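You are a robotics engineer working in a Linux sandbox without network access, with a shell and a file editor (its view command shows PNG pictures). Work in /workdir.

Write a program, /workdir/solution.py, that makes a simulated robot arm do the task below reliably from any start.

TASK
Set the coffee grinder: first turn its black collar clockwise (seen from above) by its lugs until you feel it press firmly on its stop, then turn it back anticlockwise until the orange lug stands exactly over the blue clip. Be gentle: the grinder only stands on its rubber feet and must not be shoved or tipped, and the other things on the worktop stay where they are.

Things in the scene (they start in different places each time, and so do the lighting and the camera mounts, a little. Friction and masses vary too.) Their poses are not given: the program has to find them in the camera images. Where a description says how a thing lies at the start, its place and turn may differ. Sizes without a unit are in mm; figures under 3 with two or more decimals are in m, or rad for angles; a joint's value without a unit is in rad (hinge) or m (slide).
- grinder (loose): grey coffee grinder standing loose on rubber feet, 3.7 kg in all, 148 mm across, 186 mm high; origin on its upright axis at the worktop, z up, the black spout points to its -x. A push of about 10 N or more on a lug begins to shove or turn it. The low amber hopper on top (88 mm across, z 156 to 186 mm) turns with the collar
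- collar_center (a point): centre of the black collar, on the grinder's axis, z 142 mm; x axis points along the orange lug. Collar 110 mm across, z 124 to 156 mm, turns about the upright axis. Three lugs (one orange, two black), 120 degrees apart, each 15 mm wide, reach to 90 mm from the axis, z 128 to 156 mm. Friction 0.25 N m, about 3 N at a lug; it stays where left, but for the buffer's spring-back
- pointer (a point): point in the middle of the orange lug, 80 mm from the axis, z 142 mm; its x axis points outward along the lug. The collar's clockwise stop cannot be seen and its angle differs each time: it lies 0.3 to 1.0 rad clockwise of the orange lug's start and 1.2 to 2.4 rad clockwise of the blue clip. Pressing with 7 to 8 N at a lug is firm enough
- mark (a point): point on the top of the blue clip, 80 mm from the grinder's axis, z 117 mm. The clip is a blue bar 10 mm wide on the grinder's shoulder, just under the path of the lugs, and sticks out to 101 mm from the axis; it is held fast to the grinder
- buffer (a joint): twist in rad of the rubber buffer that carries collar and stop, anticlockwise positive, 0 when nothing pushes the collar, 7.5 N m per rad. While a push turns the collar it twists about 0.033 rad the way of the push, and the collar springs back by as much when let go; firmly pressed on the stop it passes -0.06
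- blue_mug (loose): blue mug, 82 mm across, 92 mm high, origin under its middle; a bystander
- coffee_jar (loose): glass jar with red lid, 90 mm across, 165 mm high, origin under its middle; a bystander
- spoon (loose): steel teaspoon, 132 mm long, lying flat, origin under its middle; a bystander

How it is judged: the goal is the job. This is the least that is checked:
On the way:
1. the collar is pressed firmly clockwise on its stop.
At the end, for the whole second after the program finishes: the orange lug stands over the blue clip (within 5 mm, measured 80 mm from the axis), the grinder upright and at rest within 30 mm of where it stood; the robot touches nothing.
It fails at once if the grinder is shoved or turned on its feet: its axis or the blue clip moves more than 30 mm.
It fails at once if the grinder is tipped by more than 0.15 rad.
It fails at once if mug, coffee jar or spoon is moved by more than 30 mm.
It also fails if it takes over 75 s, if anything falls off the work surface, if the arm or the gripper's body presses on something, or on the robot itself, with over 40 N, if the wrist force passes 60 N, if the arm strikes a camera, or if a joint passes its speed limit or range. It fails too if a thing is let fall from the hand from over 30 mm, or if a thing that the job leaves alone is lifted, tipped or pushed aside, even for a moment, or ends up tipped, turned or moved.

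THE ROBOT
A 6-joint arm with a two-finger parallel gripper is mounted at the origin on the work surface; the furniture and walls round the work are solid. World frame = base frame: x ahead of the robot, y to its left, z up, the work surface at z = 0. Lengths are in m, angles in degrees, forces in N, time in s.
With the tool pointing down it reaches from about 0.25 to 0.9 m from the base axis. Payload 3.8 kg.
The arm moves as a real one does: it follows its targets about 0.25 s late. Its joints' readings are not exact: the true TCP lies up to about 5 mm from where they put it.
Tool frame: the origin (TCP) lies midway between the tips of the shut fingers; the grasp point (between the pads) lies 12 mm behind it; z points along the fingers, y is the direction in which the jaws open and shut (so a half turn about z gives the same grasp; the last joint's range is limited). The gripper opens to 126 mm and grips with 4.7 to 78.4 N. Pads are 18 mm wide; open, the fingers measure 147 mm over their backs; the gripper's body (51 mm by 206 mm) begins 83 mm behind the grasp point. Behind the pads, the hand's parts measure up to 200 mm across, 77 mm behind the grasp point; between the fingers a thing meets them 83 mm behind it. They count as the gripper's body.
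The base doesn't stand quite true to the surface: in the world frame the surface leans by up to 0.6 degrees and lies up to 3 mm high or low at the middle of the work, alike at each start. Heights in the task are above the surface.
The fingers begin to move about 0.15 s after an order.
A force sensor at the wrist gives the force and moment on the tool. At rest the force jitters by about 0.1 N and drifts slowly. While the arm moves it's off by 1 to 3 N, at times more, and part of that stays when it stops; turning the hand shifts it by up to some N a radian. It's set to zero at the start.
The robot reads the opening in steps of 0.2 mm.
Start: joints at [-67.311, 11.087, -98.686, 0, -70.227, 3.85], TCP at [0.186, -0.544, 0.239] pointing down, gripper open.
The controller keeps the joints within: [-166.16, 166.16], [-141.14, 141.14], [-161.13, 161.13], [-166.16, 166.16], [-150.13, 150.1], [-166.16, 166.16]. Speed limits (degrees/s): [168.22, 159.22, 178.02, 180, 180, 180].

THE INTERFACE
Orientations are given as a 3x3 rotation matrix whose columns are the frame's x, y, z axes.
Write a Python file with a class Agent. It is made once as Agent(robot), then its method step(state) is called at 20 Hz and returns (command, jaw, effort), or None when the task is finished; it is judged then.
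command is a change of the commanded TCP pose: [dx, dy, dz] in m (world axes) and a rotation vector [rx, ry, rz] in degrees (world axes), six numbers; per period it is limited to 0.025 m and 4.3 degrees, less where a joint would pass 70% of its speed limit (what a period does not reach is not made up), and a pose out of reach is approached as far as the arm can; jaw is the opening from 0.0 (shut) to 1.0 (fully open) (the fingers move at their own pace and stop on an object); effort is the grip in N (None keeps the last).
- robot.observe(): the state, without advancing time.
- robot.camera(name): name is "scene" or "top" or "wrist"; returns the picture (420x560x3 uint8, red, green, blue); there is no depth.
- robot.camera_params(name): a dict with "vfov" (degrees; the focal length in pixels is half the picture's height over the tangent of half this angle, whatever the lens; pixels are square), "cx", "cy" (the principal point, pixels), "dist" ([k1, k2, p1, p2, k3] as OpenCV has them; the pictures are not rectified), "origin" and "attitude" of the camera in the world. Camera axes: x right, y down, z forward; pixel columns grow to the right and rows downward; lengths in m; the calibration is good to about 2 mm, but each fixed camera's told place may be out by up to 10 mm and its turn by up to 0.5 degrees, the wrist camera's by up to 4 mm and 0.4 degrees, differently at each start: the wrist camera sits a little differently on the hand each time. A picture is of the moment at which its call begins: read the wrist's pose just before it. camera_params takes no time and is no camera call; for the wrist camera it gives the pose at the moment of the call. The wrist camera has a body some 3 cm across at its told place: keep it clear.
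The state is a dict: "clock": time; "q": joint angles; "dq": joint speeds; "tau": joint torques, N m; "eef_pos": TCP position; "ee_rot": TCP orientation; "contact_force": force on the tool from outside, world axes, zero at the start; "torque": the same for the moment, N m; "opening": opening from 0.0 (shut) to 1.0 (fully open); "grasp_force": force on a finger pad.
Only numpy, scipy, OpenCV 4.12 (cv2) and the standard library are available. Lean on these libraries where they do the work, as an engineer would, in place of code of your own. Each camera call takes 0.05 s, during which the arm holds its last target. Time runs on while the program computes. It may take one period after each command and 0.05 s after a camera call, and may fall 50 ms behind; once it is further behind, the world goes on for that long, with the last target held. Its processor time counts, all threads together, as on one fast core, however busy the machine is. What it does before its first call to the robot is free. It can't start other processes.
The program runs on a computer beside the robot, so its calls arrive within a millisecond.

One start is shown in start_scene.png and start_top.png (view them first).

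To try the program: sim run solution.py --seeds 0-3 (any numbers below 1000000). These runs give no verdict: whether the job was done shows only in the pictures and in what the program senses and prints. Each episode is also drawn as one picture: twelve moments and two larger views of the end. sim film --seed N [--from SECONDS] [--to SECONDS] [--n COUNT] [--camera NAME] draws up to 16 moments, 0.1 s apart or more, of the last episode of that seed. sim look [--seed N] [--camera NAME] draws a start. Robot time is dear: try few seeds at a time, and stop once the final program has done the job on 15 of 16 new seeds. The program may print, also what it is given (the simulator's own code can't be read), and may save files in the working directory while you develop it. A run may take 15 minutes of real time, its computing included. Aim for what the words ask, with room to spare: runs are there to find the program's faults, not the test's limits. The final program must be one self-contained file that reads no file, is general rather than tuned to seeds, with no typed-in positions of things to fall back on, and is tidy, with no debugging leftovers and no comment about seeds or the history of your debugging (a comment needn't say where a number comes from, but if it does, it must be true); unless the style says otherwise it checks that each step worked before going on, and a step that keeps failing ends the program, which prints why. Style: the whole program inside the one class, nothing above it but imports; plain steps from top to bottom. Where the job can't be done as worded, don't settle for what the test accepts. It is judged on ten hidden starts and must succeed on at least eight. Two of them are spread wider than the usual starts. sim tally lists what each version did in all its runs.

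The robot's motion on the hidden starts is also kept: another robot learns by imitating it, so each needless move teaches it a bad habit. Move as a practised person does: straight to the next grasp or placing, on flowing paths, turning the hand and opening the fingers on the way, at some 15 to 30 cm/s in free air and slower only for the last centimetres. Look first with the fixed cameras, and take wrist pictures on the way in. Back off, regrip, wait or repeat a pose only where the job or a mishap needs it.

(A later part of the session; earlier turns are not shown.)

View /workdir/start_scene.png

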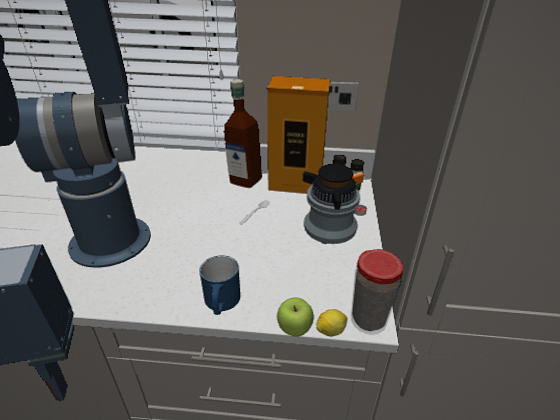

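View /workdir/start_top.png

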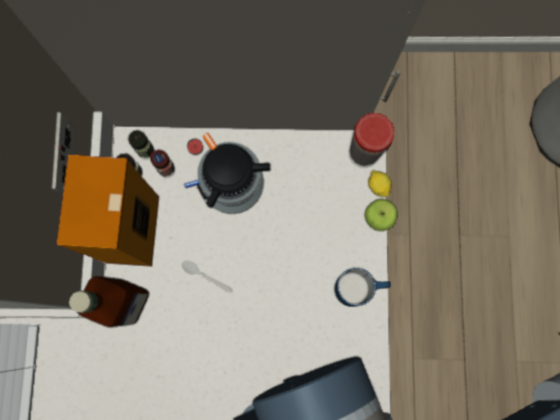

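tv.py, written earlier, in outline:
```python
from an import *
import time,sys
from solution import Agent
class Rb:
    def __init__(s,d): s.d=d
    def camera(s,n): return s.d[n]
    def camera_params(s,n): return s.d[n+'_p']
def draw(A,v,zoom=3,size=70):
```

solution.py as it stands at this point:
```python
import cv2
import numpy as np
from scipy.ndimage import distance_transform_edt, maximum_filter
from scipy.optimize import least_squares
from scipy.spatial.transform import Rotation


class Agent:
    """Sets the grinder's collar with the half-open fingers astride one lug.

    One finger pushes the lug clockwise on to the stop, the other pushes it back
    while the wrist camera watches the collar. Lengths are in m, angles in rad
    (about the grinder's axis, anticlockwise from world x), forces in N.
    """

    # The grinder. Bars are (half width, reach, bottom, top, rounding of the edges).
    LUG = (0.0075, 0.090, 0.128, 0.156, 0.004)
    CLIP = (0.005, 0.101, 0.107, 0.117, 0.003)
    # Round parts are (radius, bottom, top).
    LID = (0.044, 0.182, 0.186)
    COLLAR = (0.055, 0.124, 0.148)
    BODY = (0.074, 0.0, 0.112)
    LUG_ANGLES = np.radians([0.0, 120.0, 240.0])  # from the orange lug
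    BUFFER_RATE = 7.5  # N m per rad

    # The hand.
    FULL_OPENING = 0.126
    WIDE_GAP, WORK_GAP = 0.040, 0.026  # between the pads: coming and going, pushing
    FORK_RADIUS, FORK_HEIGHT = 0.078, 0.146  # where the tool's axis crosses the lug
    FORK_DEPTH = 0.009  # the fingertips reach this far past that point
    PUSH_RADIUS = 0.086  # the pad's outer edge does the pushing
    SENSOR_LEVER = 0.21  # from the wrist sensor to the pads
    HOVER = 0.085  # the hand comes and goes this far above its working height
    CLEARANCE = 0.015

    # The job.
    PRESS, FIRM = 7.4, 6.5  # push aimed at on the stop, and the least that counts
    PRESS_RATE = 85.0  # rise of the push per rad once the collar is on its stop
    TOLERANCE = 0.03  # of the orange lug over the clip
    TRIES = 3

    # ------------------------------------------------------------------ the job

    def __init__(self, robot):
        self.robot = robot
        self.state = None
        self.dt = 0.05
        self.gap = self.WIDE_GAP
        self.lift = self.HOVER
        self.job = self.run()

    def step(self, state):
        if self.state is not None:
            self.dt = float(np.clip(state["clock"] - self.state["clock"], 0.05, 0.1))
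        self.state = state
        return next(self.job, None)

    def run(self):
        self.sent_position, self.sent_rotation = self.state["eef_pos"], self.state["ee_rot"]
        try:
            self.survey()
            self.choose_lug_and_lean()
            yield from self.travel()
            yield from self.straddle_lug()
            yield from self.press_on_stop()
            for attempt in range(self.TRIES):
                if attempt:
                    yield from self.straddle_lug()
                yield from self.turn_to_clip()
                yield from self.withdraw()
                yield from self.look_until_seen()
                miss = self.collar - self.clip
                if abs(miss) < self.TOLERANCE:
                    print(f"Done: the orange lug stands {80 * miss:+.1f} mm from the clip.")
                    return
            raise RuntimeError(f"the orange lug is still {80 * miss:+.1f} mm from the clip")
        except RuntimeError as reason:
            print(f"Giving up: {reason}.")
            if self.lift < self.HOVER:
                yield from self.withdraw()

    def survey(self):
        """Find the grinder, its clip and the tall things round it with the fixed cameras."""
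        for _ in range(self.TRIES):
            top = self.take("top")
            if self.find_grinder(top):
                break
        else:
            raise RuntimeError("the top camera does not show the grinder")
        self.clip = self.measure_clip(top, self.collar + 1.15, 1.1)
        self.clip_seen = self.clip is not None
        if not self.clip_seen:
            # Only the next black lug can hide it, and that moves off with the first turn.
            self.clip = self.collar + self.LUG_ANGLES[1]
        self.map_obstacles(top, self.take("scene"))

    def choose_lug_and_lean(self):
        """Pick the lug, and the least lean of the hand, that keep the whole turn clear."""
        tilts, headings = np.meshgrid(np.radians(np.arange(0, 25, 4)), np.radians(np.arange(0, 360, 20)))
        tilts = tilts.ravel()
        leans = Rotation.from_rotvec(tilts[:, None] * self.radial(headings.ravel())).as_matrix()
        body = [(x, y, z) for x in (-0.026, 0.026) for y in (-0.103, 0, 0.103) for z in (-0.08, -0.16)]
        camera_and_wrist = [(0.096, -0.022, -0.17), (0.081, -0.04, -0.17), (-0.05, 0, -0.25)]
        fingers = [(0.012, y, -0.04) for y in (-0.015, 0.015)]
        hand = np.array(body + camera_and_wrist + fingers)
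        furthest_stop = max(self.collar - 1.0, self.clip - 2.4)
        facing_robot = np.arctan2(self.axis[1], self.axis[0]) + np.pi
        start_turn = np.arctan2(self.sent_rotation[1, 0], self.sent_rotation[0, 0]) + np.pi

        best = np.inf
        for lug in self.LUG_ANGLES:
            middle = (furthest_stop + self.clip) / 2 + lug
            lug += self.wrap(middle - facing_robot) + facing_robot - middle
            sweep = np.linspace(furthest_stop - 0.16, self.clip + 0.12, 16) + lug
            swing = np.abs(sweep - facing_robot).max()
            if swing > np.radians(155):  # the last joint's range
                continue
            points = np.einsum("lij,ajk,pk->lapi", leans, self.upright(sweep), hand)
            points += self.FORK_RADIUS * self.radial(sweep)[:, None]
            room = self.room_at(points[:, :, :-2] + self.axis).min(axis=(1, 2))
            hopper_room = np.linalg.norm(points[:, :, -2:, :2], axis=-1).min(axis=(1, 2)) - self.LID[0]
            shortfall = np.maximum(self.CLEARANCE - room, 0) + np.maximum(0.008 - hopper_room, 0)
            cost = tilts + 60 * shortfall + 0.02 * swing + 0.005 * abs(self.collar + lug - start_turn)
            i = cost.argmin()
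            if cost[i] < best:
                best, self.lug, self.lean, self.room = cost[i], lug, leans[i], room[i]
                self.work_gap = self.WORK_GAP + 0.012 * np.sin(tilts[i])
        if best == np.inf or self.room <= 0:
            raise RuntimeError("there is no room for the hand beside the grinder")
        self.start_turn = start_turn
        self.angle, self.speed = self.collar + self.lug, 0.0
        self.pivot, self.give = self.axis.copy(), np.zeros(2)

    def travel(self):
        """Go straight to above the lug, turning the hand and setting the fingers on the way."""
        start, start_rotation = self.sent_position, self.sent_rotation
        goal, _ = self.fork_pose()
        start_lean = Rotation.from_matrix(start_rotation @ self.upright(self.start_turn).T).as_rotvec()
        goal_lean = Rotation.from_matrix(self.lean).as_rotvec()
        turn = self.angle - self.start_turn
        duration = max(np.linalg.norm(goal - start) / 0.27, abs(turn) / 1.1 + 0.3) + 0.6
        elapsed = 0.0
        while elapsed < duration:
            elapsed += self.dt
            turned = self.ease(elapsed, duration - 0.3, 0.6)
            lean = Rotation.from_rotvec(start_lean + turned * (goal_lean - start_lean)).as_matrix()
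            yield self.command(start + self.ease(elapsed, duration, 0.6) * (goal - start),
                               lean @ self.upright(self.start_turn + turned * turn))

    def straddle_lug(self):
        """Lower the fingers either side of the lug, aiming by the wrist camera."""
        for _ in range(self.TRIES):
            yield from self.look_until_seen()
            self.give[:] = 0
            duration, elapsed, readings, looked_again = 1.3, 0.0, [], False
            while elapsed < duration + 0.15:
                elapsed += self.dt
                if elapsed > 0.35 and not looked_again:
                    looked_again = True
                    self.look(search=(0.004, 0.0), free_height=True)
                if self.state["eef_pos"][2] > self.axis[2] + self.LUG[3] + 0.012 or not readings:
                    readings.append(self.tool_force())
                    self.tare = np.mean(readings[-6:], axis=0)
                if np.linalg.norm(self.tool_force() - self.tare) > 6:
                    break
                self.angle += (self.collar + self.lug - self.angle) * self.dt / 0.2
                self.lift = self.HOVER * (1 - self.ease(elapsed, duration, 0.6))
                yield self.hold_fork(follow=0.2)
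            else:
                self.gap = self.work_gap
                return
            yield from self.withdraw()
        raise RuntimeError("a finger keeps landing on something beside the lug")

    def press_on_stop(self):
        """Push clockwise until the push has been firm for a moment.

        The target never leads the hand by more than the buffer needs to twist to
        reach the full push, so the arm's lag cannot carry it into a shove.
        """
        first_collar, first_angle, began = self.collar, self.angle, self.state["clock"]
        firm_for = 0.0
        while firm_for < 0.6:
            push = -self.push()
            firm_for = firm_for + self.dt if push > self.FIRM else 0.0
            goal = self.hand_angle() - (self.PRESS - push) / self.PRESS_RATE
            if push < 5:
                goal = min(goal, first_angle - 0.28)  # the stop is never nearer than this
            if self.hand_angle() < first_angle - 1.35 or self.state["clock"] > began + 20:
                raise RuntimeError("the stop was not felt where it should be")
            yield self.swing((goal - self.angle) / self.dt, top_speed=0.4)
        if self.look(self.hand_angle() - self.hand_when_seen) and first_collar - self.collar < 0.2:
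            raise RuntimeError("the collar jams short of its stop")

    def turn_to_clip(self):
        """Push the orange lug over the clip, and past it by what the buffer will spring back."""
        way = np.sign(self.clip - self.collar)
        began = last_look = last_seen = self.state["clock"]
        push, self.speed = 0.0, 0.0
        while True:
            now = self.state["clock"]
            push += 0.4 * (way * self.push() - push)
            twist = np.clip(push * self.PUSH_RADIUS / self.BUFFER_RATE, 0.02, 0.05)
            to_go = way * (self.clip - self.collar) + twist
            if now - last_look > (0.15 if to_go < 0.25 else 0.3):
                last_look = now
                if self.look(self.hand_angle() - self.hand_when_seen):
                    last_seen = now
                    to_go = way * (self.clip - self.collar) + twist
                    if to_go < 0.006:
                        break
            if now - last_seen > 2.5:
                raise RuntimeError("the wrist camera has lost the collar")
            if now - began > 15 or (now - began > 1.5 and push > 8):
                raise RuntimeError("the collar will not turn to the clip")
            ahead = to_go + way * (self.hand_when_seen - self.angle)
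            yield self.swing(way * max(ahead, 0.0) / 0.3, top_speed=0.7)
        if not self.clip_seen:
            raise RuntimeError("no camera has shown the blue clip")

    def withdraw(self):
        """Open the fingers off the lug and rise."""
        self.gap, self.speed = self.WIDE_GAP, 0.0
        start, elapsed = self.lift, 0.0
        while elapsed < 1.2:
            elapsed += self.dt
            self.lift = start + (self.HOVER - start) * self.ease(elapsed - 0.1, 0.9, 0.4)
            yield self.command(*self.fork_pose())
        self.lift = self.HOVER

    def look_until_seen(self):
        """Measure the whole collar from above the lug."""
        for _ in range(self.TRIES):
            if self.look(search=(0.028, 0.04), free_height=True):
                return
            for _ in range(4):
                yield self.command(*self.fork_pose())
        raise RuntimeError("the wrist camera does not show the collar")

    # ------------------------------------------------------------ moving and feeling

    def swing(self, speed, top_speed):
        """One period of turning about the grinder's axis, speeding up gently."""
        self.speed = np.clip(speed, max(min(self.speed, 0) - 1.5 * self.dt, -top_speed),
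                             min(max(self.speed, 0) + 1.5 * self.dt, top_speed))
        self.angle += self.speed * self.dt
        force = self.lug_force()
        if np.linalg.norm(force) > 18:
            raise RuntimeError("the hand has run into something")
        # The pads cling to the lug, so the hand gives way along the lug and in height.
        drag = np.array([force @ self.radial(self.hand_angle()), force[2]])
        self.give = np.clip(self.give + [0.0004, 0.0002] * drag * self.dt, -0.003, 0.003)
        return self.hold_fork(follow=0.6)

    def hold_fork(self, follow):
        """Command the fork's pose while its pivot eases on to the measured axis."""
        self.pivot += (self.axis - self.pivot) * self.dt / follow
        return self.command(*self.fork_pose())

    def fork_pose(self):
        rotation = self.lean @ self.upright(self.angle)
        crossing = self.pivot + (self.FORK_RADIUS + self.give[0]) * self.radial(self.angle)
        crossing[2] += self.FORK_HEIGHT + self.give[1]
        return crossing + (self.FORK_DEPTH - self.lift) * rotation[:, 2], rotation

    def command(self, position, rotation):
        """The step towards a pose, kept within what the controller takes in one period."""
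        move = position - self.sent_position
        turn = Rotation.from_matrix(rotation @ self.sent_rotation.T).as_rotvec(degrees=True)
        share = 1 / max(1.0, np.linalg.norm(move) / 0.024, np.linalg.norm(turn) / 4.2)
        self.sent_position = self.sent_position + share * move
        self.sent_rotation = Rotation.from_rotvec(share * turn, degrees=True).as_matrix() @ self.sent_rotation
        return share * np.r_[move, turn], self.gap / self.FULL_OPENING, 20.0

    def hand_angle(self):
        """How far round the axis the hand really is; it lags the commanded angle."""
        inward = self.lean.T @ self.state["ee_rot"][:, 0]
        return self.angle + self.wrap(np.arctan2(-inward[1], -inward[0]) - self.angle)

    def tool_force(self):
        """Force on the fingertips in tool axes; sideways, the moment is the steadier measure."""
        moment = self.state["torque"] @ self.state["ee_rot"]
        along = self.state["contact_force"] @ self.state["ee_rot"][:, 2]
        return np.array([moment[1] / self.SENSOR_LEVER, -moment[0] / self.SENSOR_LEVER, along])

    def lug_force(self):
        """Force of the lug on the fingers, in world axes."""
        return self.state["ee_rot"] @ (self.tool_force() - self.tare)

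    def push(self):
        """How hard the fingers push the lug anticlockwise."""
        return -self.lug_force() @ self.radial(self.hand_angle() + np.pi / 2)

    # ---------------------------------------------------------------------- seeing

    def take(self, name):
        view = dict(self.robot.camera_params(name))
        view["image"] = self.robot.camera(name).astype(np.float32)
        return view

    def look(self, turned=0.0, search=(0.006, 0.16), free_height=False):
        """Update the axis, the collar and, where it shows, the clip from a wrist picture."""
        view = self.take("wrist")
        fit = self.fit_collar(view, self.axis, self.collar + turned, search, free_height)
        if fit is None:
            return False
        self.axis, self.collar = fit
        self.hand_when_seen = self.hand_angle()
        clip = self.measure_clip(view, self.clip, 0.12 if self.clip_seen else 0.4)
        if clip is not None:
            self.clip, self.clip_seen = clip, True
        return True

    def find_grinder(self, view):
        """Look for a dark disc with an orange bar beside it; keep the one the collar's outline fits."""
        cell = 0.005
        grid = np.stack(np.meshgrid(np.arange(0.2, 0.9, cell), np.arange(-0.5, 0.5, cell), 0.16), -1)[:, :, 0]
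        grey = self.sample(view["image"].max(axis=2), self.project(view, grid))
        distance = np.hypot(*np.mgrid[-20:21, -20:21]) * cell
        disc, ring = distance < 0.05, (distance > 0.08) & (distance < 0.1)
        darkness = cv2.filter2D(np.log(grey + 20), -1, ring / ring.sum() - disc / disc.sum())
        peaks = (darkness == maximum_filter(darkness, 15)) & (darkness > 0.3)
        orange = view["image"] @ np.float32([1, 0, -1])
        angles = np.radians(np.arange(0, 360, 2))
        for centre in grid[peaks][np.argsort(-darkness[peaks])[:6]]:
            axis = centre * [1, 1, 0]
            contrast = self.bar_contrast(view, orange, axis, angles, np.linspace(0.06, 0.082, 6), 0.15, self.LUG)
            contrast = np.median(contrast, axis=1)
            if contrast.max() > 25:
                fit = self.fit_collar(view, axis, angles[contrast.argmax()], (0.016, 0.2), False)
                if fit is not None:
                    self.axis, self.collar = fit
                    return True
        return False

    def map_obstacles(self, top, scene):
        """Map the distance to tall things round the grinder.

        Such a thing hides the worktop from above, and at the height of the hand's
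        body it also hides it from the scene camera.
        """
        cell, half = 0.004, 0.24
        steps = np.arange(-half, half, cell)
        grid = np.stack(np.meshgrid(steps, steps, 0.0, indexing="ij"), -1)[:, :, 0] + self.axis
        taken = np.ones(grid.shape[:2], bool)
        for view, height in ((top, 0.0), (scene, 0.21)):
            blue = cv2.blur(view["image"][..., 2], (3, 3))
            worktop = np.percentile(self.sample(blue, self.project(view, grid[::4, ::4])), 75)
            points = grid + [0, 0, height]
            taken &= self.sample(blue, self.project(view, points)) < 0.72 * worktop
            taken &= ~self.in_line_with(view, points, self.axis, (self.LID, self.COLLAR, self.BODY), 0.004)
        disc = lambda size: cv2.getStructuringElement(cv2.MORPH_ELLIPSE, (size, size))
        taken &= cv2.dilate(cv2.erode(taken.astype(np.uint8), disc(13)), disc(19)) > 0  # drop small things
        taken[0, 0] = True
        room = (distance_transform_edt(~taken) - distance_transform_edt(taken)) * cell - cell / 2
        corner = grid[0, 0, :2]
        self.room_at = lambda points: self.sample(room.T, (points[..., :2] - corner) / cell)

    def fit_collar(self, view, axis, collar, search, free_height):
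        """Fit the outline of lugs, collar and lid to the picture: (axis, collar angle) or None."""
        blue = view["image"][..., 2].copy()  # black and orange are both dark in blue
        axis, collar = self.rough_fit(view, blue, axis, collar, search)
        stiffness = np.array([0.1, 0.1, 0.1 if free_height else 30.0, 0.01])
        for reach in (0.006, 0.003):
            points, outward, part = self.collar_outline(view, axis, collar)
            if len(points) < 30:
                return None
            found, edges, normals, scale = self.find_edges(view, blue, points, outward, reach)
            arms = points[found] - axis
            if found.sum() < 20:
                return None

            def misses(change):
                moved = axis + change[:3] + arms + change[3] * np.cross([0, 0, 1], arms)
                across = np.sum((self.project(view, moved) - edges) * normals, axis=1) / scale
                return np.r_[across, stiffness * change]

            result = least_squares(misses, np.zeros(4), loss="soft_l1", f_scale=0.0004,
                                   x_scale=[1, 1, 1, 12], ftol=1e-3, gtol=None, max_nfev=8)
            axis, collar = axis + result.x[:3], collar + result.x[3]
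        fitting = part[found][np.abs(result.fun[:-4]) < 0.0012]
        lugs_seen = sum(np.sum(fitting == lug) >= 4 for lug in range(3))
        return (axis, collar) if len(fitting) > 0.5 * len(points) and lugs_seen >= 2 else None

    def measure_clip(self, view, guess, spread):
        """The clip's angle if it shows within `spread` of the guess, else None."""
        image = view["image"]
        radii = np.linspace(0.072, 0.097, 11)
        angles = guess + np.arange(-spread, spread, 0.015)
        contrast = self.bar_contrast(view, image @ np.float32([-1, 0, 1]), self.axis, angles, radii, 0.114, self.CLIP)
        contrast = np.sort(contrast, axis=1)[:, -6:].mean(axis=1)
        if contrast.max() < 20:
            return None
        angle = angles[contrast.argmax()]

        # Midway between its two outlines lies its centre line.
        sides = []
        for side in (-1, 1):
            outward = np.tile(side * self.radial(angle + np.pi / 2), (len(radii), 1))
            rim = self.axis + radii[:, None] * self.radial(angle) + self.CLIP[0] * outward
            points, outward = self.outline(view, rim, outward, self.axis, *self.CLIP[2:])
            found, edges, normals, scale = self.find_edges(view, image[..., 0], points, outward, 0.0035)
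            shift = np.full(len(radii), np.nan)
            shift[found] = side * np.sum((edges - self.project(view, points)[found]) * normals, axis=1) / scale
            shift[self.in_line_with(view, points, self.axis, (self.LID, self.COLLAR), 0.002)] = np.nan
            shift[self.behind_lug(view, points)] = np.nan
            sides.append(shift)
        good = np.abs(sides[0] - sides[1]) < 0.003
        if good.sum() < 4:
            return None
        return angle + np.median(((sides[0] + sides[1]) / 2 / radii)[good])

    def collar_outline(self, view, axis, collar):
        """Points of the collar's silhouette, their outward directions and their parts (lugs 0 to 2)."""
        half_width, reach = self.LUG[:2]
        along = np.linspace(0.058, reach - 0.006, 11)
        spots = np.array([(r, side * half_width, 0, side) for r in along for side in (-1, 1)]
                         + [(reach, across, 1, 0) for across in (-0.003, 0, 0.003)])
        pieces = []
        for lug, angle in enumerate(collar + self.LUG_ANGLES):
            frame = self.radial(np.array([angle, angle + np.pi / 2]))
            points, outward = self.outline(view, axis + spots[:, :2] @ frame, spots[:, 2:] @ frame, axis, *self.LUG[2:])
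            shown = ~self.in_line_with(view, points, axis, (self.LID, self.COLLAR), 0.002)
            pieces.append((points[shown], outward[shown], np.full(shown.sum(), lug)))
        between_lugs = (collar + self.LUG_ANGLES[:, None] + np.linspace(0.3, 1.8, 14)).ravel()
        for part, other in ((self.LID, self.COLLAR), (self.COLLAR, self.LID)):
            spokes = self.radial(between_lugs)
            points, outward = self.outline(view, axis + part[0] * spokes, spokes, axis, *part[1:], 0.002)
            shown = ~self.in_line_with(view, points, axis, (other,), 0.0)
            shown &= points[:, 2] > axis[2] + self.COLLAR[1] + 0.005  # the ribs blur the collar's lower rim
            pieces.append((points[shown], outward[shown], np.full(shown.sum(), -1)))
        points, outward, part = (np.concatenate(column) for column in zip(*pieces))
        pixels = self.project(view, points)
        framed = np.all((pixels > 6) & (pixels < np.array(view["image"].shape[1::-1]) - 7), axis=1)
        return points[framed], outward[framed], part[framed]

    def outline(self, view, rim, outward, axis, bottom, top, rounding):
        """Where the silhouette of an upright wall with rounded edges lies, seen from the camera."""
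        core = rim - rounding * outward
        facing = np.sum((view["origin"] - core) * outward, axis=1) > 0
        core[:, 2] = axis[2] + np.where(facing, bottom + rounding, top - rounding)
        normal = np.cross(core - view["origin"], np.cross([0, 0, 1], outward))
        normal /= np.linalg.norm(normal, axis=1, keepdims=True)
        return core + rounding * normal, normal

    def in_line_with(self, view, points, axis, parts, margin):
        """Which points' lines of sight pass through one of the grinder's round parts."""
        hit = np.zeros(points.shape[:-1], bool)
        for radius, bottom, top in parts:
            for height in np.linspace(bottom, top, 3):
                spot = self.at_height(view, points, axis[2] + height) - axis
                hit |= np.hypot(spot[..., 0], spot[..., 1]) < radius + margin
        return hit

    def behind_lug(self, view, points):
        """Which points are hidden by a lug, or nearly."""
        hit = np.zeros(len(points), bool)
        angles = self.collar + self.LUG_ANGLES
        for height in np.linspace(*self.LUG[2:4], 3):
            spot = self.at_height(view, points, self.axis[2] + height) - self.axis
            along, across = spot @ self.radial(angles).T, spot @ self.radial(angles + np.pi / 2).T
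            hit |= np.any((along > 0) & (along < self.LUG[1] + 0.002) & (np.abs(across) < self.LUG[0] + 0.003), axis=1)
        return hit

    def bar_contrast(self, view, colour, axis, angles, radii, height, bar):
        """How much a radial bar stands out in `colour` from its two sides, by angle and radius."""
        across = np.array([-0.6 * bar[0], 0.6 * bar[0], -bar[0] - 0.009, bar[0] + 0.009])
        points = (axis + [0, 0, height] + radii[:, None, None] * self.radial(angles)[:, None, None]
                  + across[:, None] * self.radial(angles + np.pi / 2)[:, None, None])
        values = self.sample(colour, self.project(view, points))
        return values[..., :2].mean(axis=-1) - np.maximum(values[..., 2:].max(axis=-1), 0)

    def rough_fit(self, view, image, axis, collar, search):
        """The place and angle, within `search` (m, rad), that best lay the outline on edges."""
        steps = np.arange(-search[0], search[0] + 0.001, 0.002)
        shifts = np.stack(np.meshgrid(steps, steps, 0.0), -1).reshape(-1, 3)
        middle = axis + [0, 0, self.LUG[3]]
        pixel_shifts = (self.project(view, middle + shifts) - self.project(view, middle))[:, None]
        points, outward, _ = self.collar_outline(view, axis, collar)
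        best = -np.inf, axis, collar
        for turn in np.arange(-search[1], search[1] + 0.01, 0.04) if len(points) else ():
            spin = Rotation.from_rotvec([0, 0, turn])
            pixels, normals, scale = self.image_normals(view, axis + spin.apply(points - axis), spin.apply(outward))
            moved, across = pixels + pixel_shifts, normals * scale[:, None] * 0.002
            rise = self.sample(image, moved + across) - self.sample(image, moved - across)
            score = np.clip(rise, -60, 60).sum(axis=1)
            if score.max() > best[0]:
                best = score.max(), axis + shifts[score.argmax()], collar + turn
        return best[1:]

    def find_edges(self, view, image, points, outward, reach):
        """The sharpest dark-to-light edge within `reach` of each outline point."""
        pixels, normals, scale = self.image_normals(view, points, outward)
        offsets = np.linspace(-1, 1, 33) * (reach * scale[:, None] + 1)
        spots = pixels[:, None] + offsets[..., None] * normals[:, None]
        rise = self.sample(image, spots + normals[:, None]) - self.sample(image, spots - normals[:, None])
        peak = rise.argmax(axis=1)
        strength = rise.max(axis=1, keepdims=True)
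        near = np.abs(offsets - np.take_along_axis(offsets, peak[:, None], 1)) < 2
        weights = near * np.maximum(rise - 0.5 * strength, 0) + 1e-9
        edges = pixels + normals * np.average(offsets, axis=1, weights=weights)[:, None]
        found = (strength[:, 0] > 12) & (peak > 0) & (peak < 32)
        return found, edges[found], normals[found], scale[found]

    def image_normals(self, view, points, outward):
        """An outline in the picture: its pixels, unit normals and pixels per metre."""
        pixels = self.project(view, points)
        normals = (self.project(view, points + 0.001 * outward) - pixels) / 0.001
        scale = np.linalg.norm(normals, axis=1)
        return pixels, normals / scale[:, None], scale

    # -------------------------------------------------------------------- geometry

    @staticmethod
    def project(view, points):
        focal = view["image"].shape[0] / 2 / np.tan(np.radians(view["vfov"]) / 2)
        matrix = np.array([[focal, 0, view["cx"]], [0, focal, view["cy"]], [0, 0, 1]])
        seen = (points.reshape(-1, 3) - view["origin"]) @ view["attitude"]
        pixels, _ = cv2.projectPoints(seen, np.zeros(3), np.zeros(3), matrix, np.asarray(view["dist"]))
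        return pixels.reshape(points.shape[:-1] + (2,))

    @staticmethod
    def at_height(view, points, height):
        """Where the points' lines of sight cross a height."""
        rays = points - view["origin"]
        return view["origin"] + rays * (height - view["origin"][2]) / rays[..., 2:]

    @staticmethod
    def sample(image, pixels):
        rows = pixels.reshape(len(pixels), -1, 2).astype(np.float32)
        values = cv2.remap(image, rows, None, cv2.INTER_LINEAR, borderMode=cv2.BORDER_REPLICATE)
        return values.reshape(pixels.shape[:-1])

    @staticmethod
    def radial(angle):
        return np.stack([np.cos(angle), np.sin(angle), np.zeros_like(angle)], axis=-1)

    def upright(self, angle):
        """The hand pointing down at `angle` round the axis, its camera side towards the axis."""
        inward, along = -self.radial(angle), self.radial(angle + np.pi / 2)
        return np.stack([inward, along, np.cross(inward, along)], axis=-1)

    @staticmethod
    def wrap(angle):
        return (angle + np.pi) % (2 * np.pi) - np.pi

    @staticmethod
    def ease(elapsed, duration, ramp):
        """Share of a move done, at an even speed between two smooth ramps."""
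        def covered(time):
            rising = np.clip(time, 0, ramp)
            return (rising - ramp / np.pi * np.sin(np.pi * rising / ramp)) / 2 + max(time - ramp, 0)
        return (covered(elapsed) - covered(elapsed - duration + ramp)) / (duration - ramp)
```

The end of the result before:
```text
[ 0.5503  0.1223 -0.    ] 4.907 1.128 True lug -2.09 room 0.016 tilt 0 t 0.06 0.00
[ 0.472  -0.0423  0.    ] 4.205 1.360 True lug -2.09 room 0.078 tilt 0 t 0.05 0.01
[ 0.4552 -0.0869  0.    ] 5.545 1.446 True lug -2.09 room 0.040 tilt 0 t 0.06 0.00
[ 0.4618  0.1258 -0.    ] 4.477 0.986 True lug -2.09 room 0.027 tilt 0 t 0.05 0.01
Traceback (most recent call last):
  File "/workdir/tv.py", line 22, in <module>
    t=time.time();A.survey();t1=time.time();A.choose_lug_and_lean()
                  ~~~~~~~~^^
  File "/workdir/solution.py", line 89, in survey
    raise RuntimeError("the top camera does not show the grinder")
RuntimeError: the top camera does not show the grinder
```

```bash
cd /workdir; cat > tv3.py <<'E'
from tv import *
o=[]
for k in (4,5,0,6):
    d=pickle.load(open(sorted(glob.glob('d/cap*pkl'))[k],'rb'));A=Agent(Rb(d));v=A.take('top')
    fc=A.fit_collar
    import solution
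    ls=solution.least_squares
    co=A.collar_outline;last=[]
    def f(v,a,c): last[:]=[a,c];print(a,c);return co(v,a,c)
    A.collar_outline=f;A.fit_collar=lambda *a:(print(fc(*a)),tuple(last))[1]
    A.find_grinder(v);A.clip=0.
    u=(A.project(v,A.axis+[0,0,.14])*7).astype(int);o.append(draw(A,v,7)[u[1]-380:u[1]+380,u[0]-380:u[0]+380])
cv2.imwrite('d/m.png',tile(o,2))
E
python3 tv3.py
```

View /workdir/d/m.png

```text
[0.565 0.04  0.   ] 4.956735075663896
[0.579 0.024 0.   ] 4.7567350756638955
[ 5.79419943e-01  2.61262917e-02 -2.23986077e-07] 4.728757651250341
None
[ 5.79419943e-01  2.61262917e-02 -2.23986077e-07] 4.728757651250341
[ 0.55  -0.005  0.   ] 0.10471975511965978
[ 0.566 -0.007  0.   ] 0.1847197551196598
[ 5.66309183e-01 -7.90284283e-03 -7.40339250e-08] 0.174396047524984
(array([ 5.66257892e-01, -7.88988692e-03, -2.34968809e-07]), np.float64(0.17404201405090974))
[ 5.66309183e-01 -7.90284283e-03 -7.40339250e-08] 0.174396047524984
[0.54 0.12 0.  ] 5.061454830783556
[0.55  0.122 0.   ] 4.901454830783556
[ 5.50260445e-01  1.22267484e-01 -1.67670607e-07] 4.907068505319664
(array([ 5.50300737e-01,  1.22257963e-01, -3.16574872e-07]), np.float64(4.907215377984744))
[ 5.50260445e-01  1.22267484e-01 -1.67670607e-07] 4.907068505319664
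[0.47 0.02 0.  ] 4.049163864626845
[0.48  0.014 0.   ] 3.8891638646268447
[4.79491917e-01 1.37431056e-02 2.37468303e-07] 3.893570060199337
(array([4.79601530e-01, 1.36518482e-02, 5.53301387e-07]), np.float64(3.894912259241473))
[4.79491917e-01 1.37431056e-02 2.37468303e-07] 3.893570060199337
```

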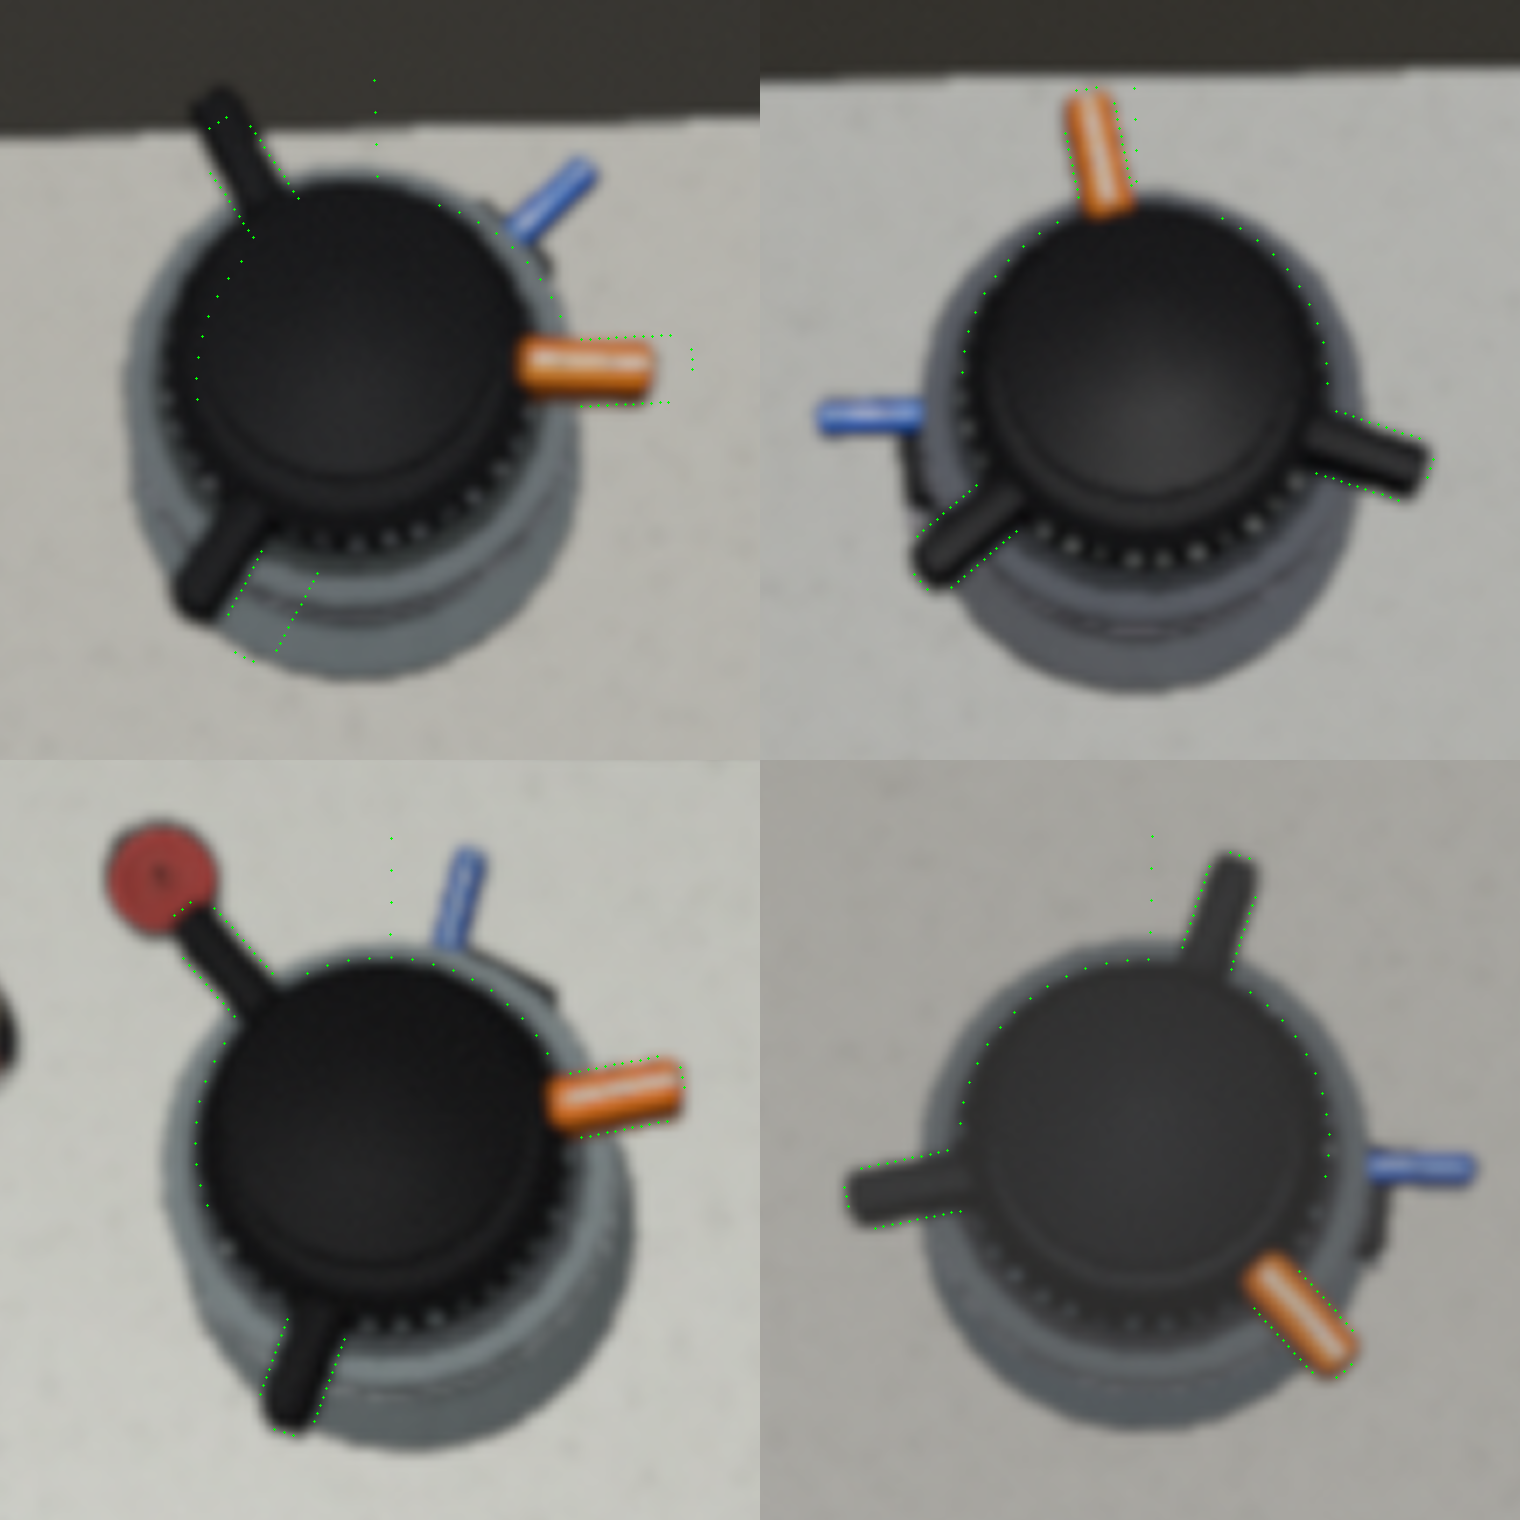

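```bash
cd /workdir; python3 - <<'E'
s=open('solution.py').read()
def rep(a,b):
    global s
    assert a in s,a
    s=s.replace(a,b)
rep('np.arange(-0.5, 0.5, cell), 0.16)','np.arange(-0.5, 0.5, cell), 0.13)')
rep('distance < 0.05, (distance > 0.08) & (distance < 0.1)','distance < 0.058, (distance > 0.06) & (distance < 0.085)')
rep('np.mgrid[-20:21, -20:21]','np.mgrid[-17:18, -17:18]')
rep('np.clip(rise, -60, 60)','np.clip(rise, -30, 30)')
rep('(0.016, 0.2)','(0.02, 0.24)')
open('solution.py','w').write(s)
E
python3 tv3.py | grep -v None | head -20;  python3 tv.py
```

View /workdir/d/m2.png

View /workdir/d/m3.png

```text
[0.585 0.035 0.   ] 4.642575810304916
[0.585 0.035 0.   ] 4.642575810304916
[ 5.86272445e-01  3.60823275e-02 -3.50401652e-07] 4.63946642225096
(array([ 5.86262539e-01,  3.61101013e-02, -7.55478034e-07]), np.float64(4.639477818255046))
[ 5.86272445e-01  3.60823275e-02 -3.50401652e-07] 4.63946642225096
[ 0.565 -0.01   0.   ] 0.20943951023931956
[ 0.565 -0.008  0.   ] 0.1694395102393196
[ 5.66338705e-01 -7.94989632e-03 -4.57420158e-08] 0.17463439292513516
(array([ 5.66258254e-01, -7.89491691e-03, -2.07036873e-07]), np.float64(0.17405696546172555))
[ 5.66338705e-01 -7.94989632e-03 -4.57420158e-08] 0.17463439292513516
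[0.55  0.125 0.   ] 4.886921905584122
[0.55  0.123 0.   ] 4.9269219055841225
[ 5.50303781e-01  1.22303282e-01 -1.62858510e-07] 4.90707269518725
(array([ 5.50303918e-01,  1.22261031e-01, -3.09553452e-07]), np.float64(4.907225462713299))
[ 5.50303781e-01  1.22303282e-01 -1.62858510e-07] 4.90707269518725
[0.48  0.015 0.   ] 3.9095375244672983
[0.48  0.015 0.   ] 3.9095375244672983
[4.79654620e-01 1.36694993e-02 3.17784726e-07] 3.894795853125767
(array([4.79610527e-01, 1.36565236e-02, 6.50828009e-07]), np.float64(3.8949628691057994))
[4.79654620e-01 1.36694993e-02 3.17784726e-07] 3.894795853125767
[ 0.5503  0.1223 -0.    ] 4.907 1.128 True lug -2.09 room 0.016 tilt 0 t 0.06 0.00
[ 0.472  -0.0423  0.    ] 4.205 1.360 True lug -2.09 room 0.078 tilt 0 t 0.06 0.01
[ 0.4552 -0.0869  0.    ] 5.545 1.446 True lug -2.09 room 0.040 tilt 0 t 0.06 0.00
[ 0.4618  0.1258 -0.    ] 4.477 0.986 True lug -2.09 room 0.027 tilt 0 t 0.05 0.01
[ 0.5863  0.0361 -0.    ] 4.639 0.794 True lug -2.09 room 0.017 tilt 16 t 0.05 0.01
[ 0.5663 -0.0079 -0.    ] 0.174 1.414 True lug 2.09 room 0.016 tilt 8 t 0.05 0.00
[0.4796 0.0137 0.    ] 3.895 0.809 True lug 0.00 room 0.118 tilt 0 t 0.06 0.01
[ 0.5664  0.0718 -0.    ] 3.811 1.838 True lug -2.09 room 0.015 tilt 12 t 0.05 0.01
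[ 0.5127  0.0314 -0.    ] 5.674 0.902 True lug -2.09 room 0.101 tilt 0 t 0.06 0.00
[ 0.5148 -0.0052 -0.    ] 1.421 1.923 True lug 0.00 room 0.034 tilt 0 t 0.05 0.01
[0.5501 0.1117 0.    ] 2.020 0.797 True lug 2.09 room 0.028 tilt 0 t 0.05 0.01
[0.5185 0.1158 0.    ] 3.395 0.985 True lug 0.00 room 0.027 tilt 0 t 0.05 0.00
[4.79612489e-01 1.36491365e-02 6.46512936e-07] 3.895005425897288 4.703635127917742
0 False [0.4796 0.0136 0.    ] 3.8950 4.7036 None hand -0.609 t 0.004
1 False [0.4796 0.0136 0.    ] 3.8950 4.7036 4.757311030553507 hand -0.414 t 0.011
2 False [0.4796 0.0136 0.    ] 3.8950 4.7036 4.758802959527347 hand -0.262 t 0.010
3 True [0.4834 0.0147 0.007 ] 3.8883 4.7062 4.706261980674247 hand -0.135 t 0.013
4 True [0.4837 0.015  0.007 ] 3.8884 4.7056 4.705563890656559 hand -0.052 t 0.014
5 True [0.4837 0.0152 0.0063] 3.8892 4.7069 4.706686186086288 hand -0.007 t 0.015
6 True [0.4837 0.0152 0.0065] 3.8892 4.7070 4.707065102571884 hand -0.006 t 0.011
7 True [0.4838 0.0153 0.0052] 3.8891 4.7080 4.707904680937523 hand -0.006 t 0.011
8 True [0.4839 0.0155 0.0052] 3.8905 4.7061 4.706206732620017 hand -0.007 t 0.010
9 True [0.4838 0.0158 0.0052] 3.0497 4.6954 4.695473367017169 hand -0.255 t 0.010
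10 True [0.4834 0.0155 0.0052] 3.1187 4.7035 4.7034144177073225 hand -0.085 t 0.011
11 True [0.4834 0.0153 0.0052] 3.2115 4.7088 4.708764522161689 hand 0.197 t 0.011
12 True [0.4836 0.0154 0.0052] 3.5623 4.7091 4.709131052388044 hand 0.222 t 0.009
13 True [0.4838 0.0155 0.0052] 3.9182 4.7110 4.711110023572668 hand 0.241 t 0.010
14 True [0.4839 0.0158 0.0052] 4.2944 4.7101 4.710104644771727 hand 0.239 t 0.011
15 True [0.4839 0.0161 0.0052] 4.6693 4.7101 None hand 0.234 t 0.010
16 True [0.4838 0.0163 0.0052] 4.8096 4.7101 None hand 0.236 t 0.010
17 True [0.4838 0.0163 0.0052] 4.7770 4.7101 None hand 0.195 t 0.009
18 True [0.4839 0.0161 0.0058] 4.7744 4.7101 None hand 0.196 t 0.011
```

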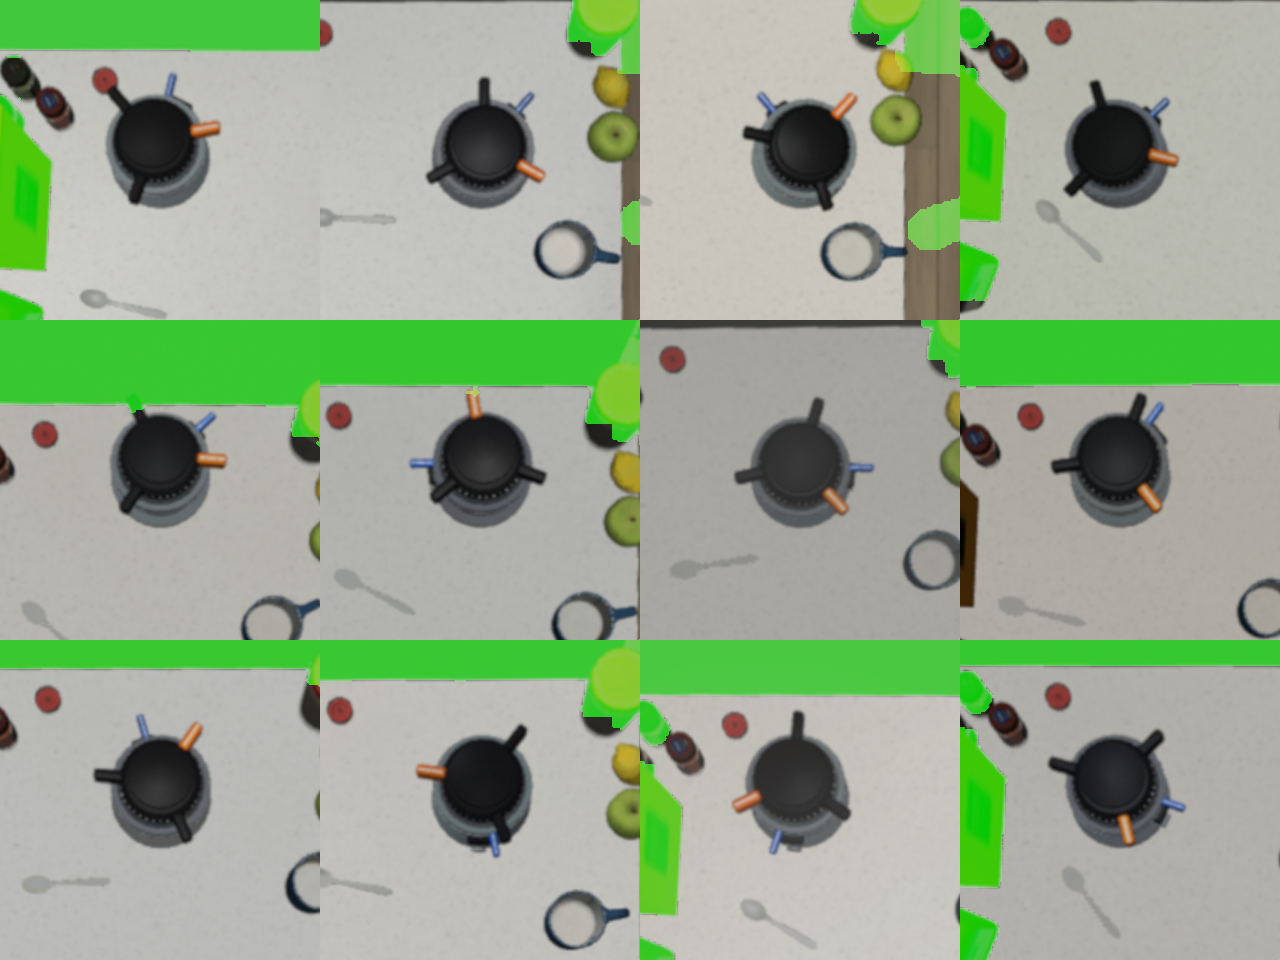

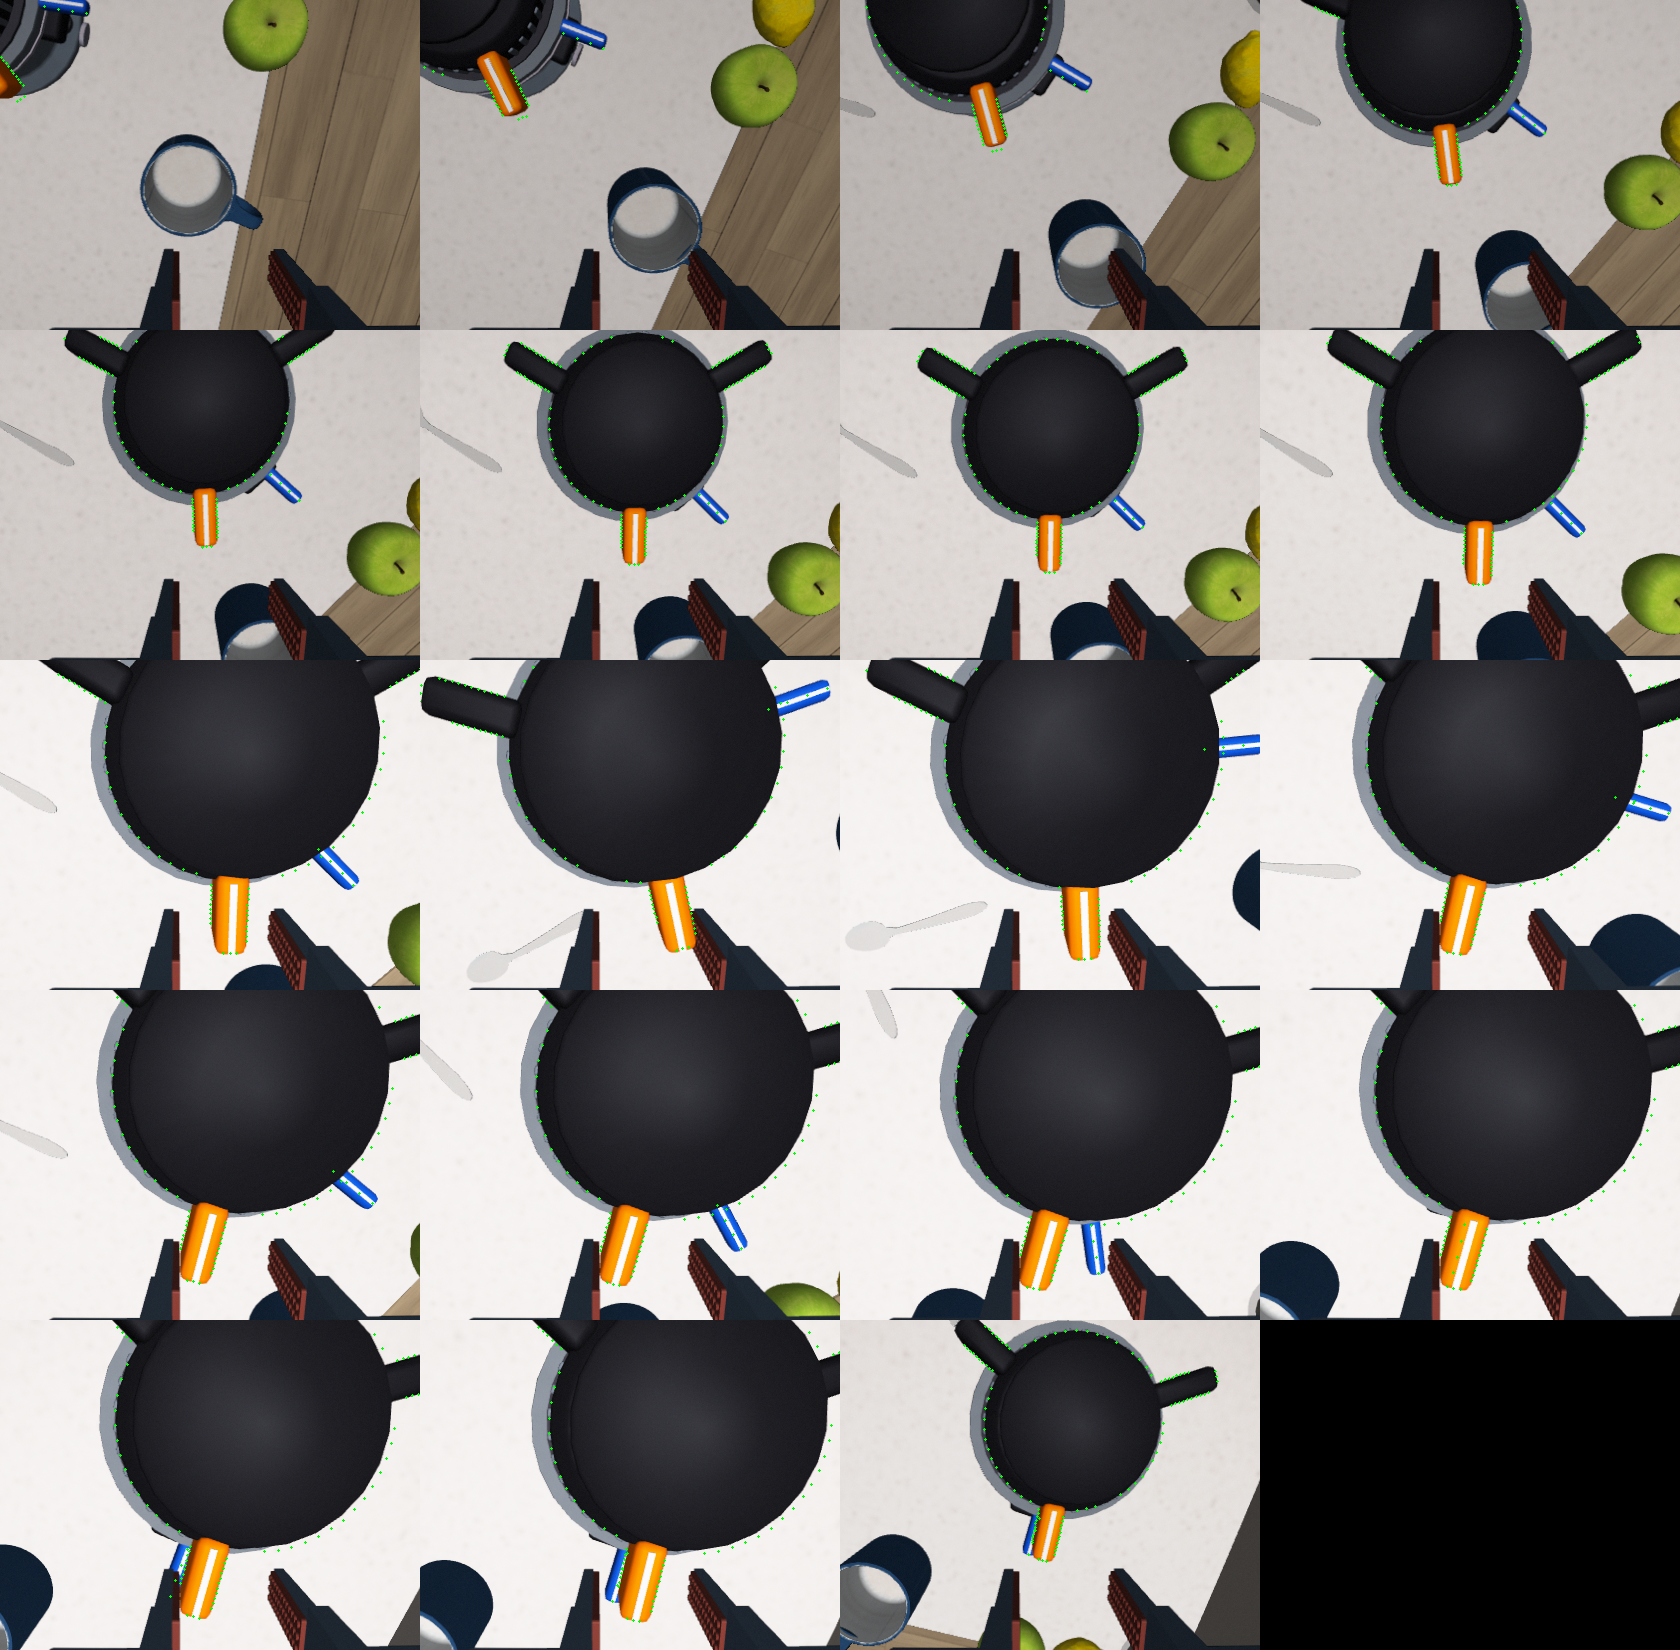

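```bash
cd /workdir; cat > cal.py <<'E'
from tv import *
from scipy.optimize import least_squares
log,pics=pickle.load(open('d/probe.pkl','rb'))
A=Agent(Rb({p[0]+s:x for p in pics[:2] for s,x in(('',p[3]),('_p',p[2]))}));A.survey()
V=[]
for i,(n,st,p,im) in enumerate(pics[2:-2]):
    A.robot=Rb({'wrist':im,'wrist_p':p});A.state=st;A.lean=np.eye(3);A.angle=4
    if i>=9: A.collar=A.hand_angle()+{9:.22,10:0}.get(i,-.22 if i<17 else -.15)
    if A.look(search=(.028,.04) if i<6 else (.006,.16),free_height=i<8): V.append((A.take('wrist'),A.axis,A.collar))
x=np.r_[5.,182,148,4,55,7.5,44,np.ravel([[v[1][0]*1e3,v[1][1]*1e3,v[2]*80] for v in V])]
def setp(x):
    A.LID=(x[6]/1e3,x[1]/1e3-.004,x[1]/1e3);A.COLLAR=(x[4]/1e3,.124,x[2]/1e3);A.LUG=(x[5]/1e3,.09,.128,.156,x[3]/1e3)
def pose(x,k): q=x[7+3*k:10+3*k];return np.r_[q[:2],x[0]]/1e3,q[2]/80
for it in range(4):
    setp(x);E=[]
    for k,(v,_,_) in enumerate(V):
        a,c=pose(x,k);P,o,part=A.collar_outline(v,a,c);f,e,n,s=A.find_edges(v,v['image'][...,2].copy(),P,o,.003);E.append((e,n,s,part[f]))
    def res(x):
        setp(x);r=[]
        for k,(v,_,_) in enumerate(V):
            a,c=pose(x,k);P,o,_=A.collar_outline(v,a,c);u=A.project(v,P);e,n,s,_=E[k]
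            j=np.linalg.norm(u[None]-e[:,None],axis=2).argmin(1);r.append(((u[j]-e)*n).sum(1)/s*1e3)
        return np.r_[np.concatenate(r),(x[6]-44)*3]
    R=least_squares(res,x,loss='soft_l1',f_scale=.3,max_nfev=10,diff_step=None);x=R.x;print(x[:7].round(2),np.median(abs(R.fun)))
E
python3 cal.py
```

```text
[  6.48 181.35 148.62   4.94  55.08   7.45  43.91] 0.08053199127884825
[  6.56 181.11 148.75   4.99  55.06   7.43  43.98] 0.06927200644410389
[  6.59 181.08 148.88   5.02  55.02   7.44  43.98] 0.06901894297091497
[  6.6  181.07 148.86   5.02  55.02   7.44  43.98] 0.06847637338936324
```

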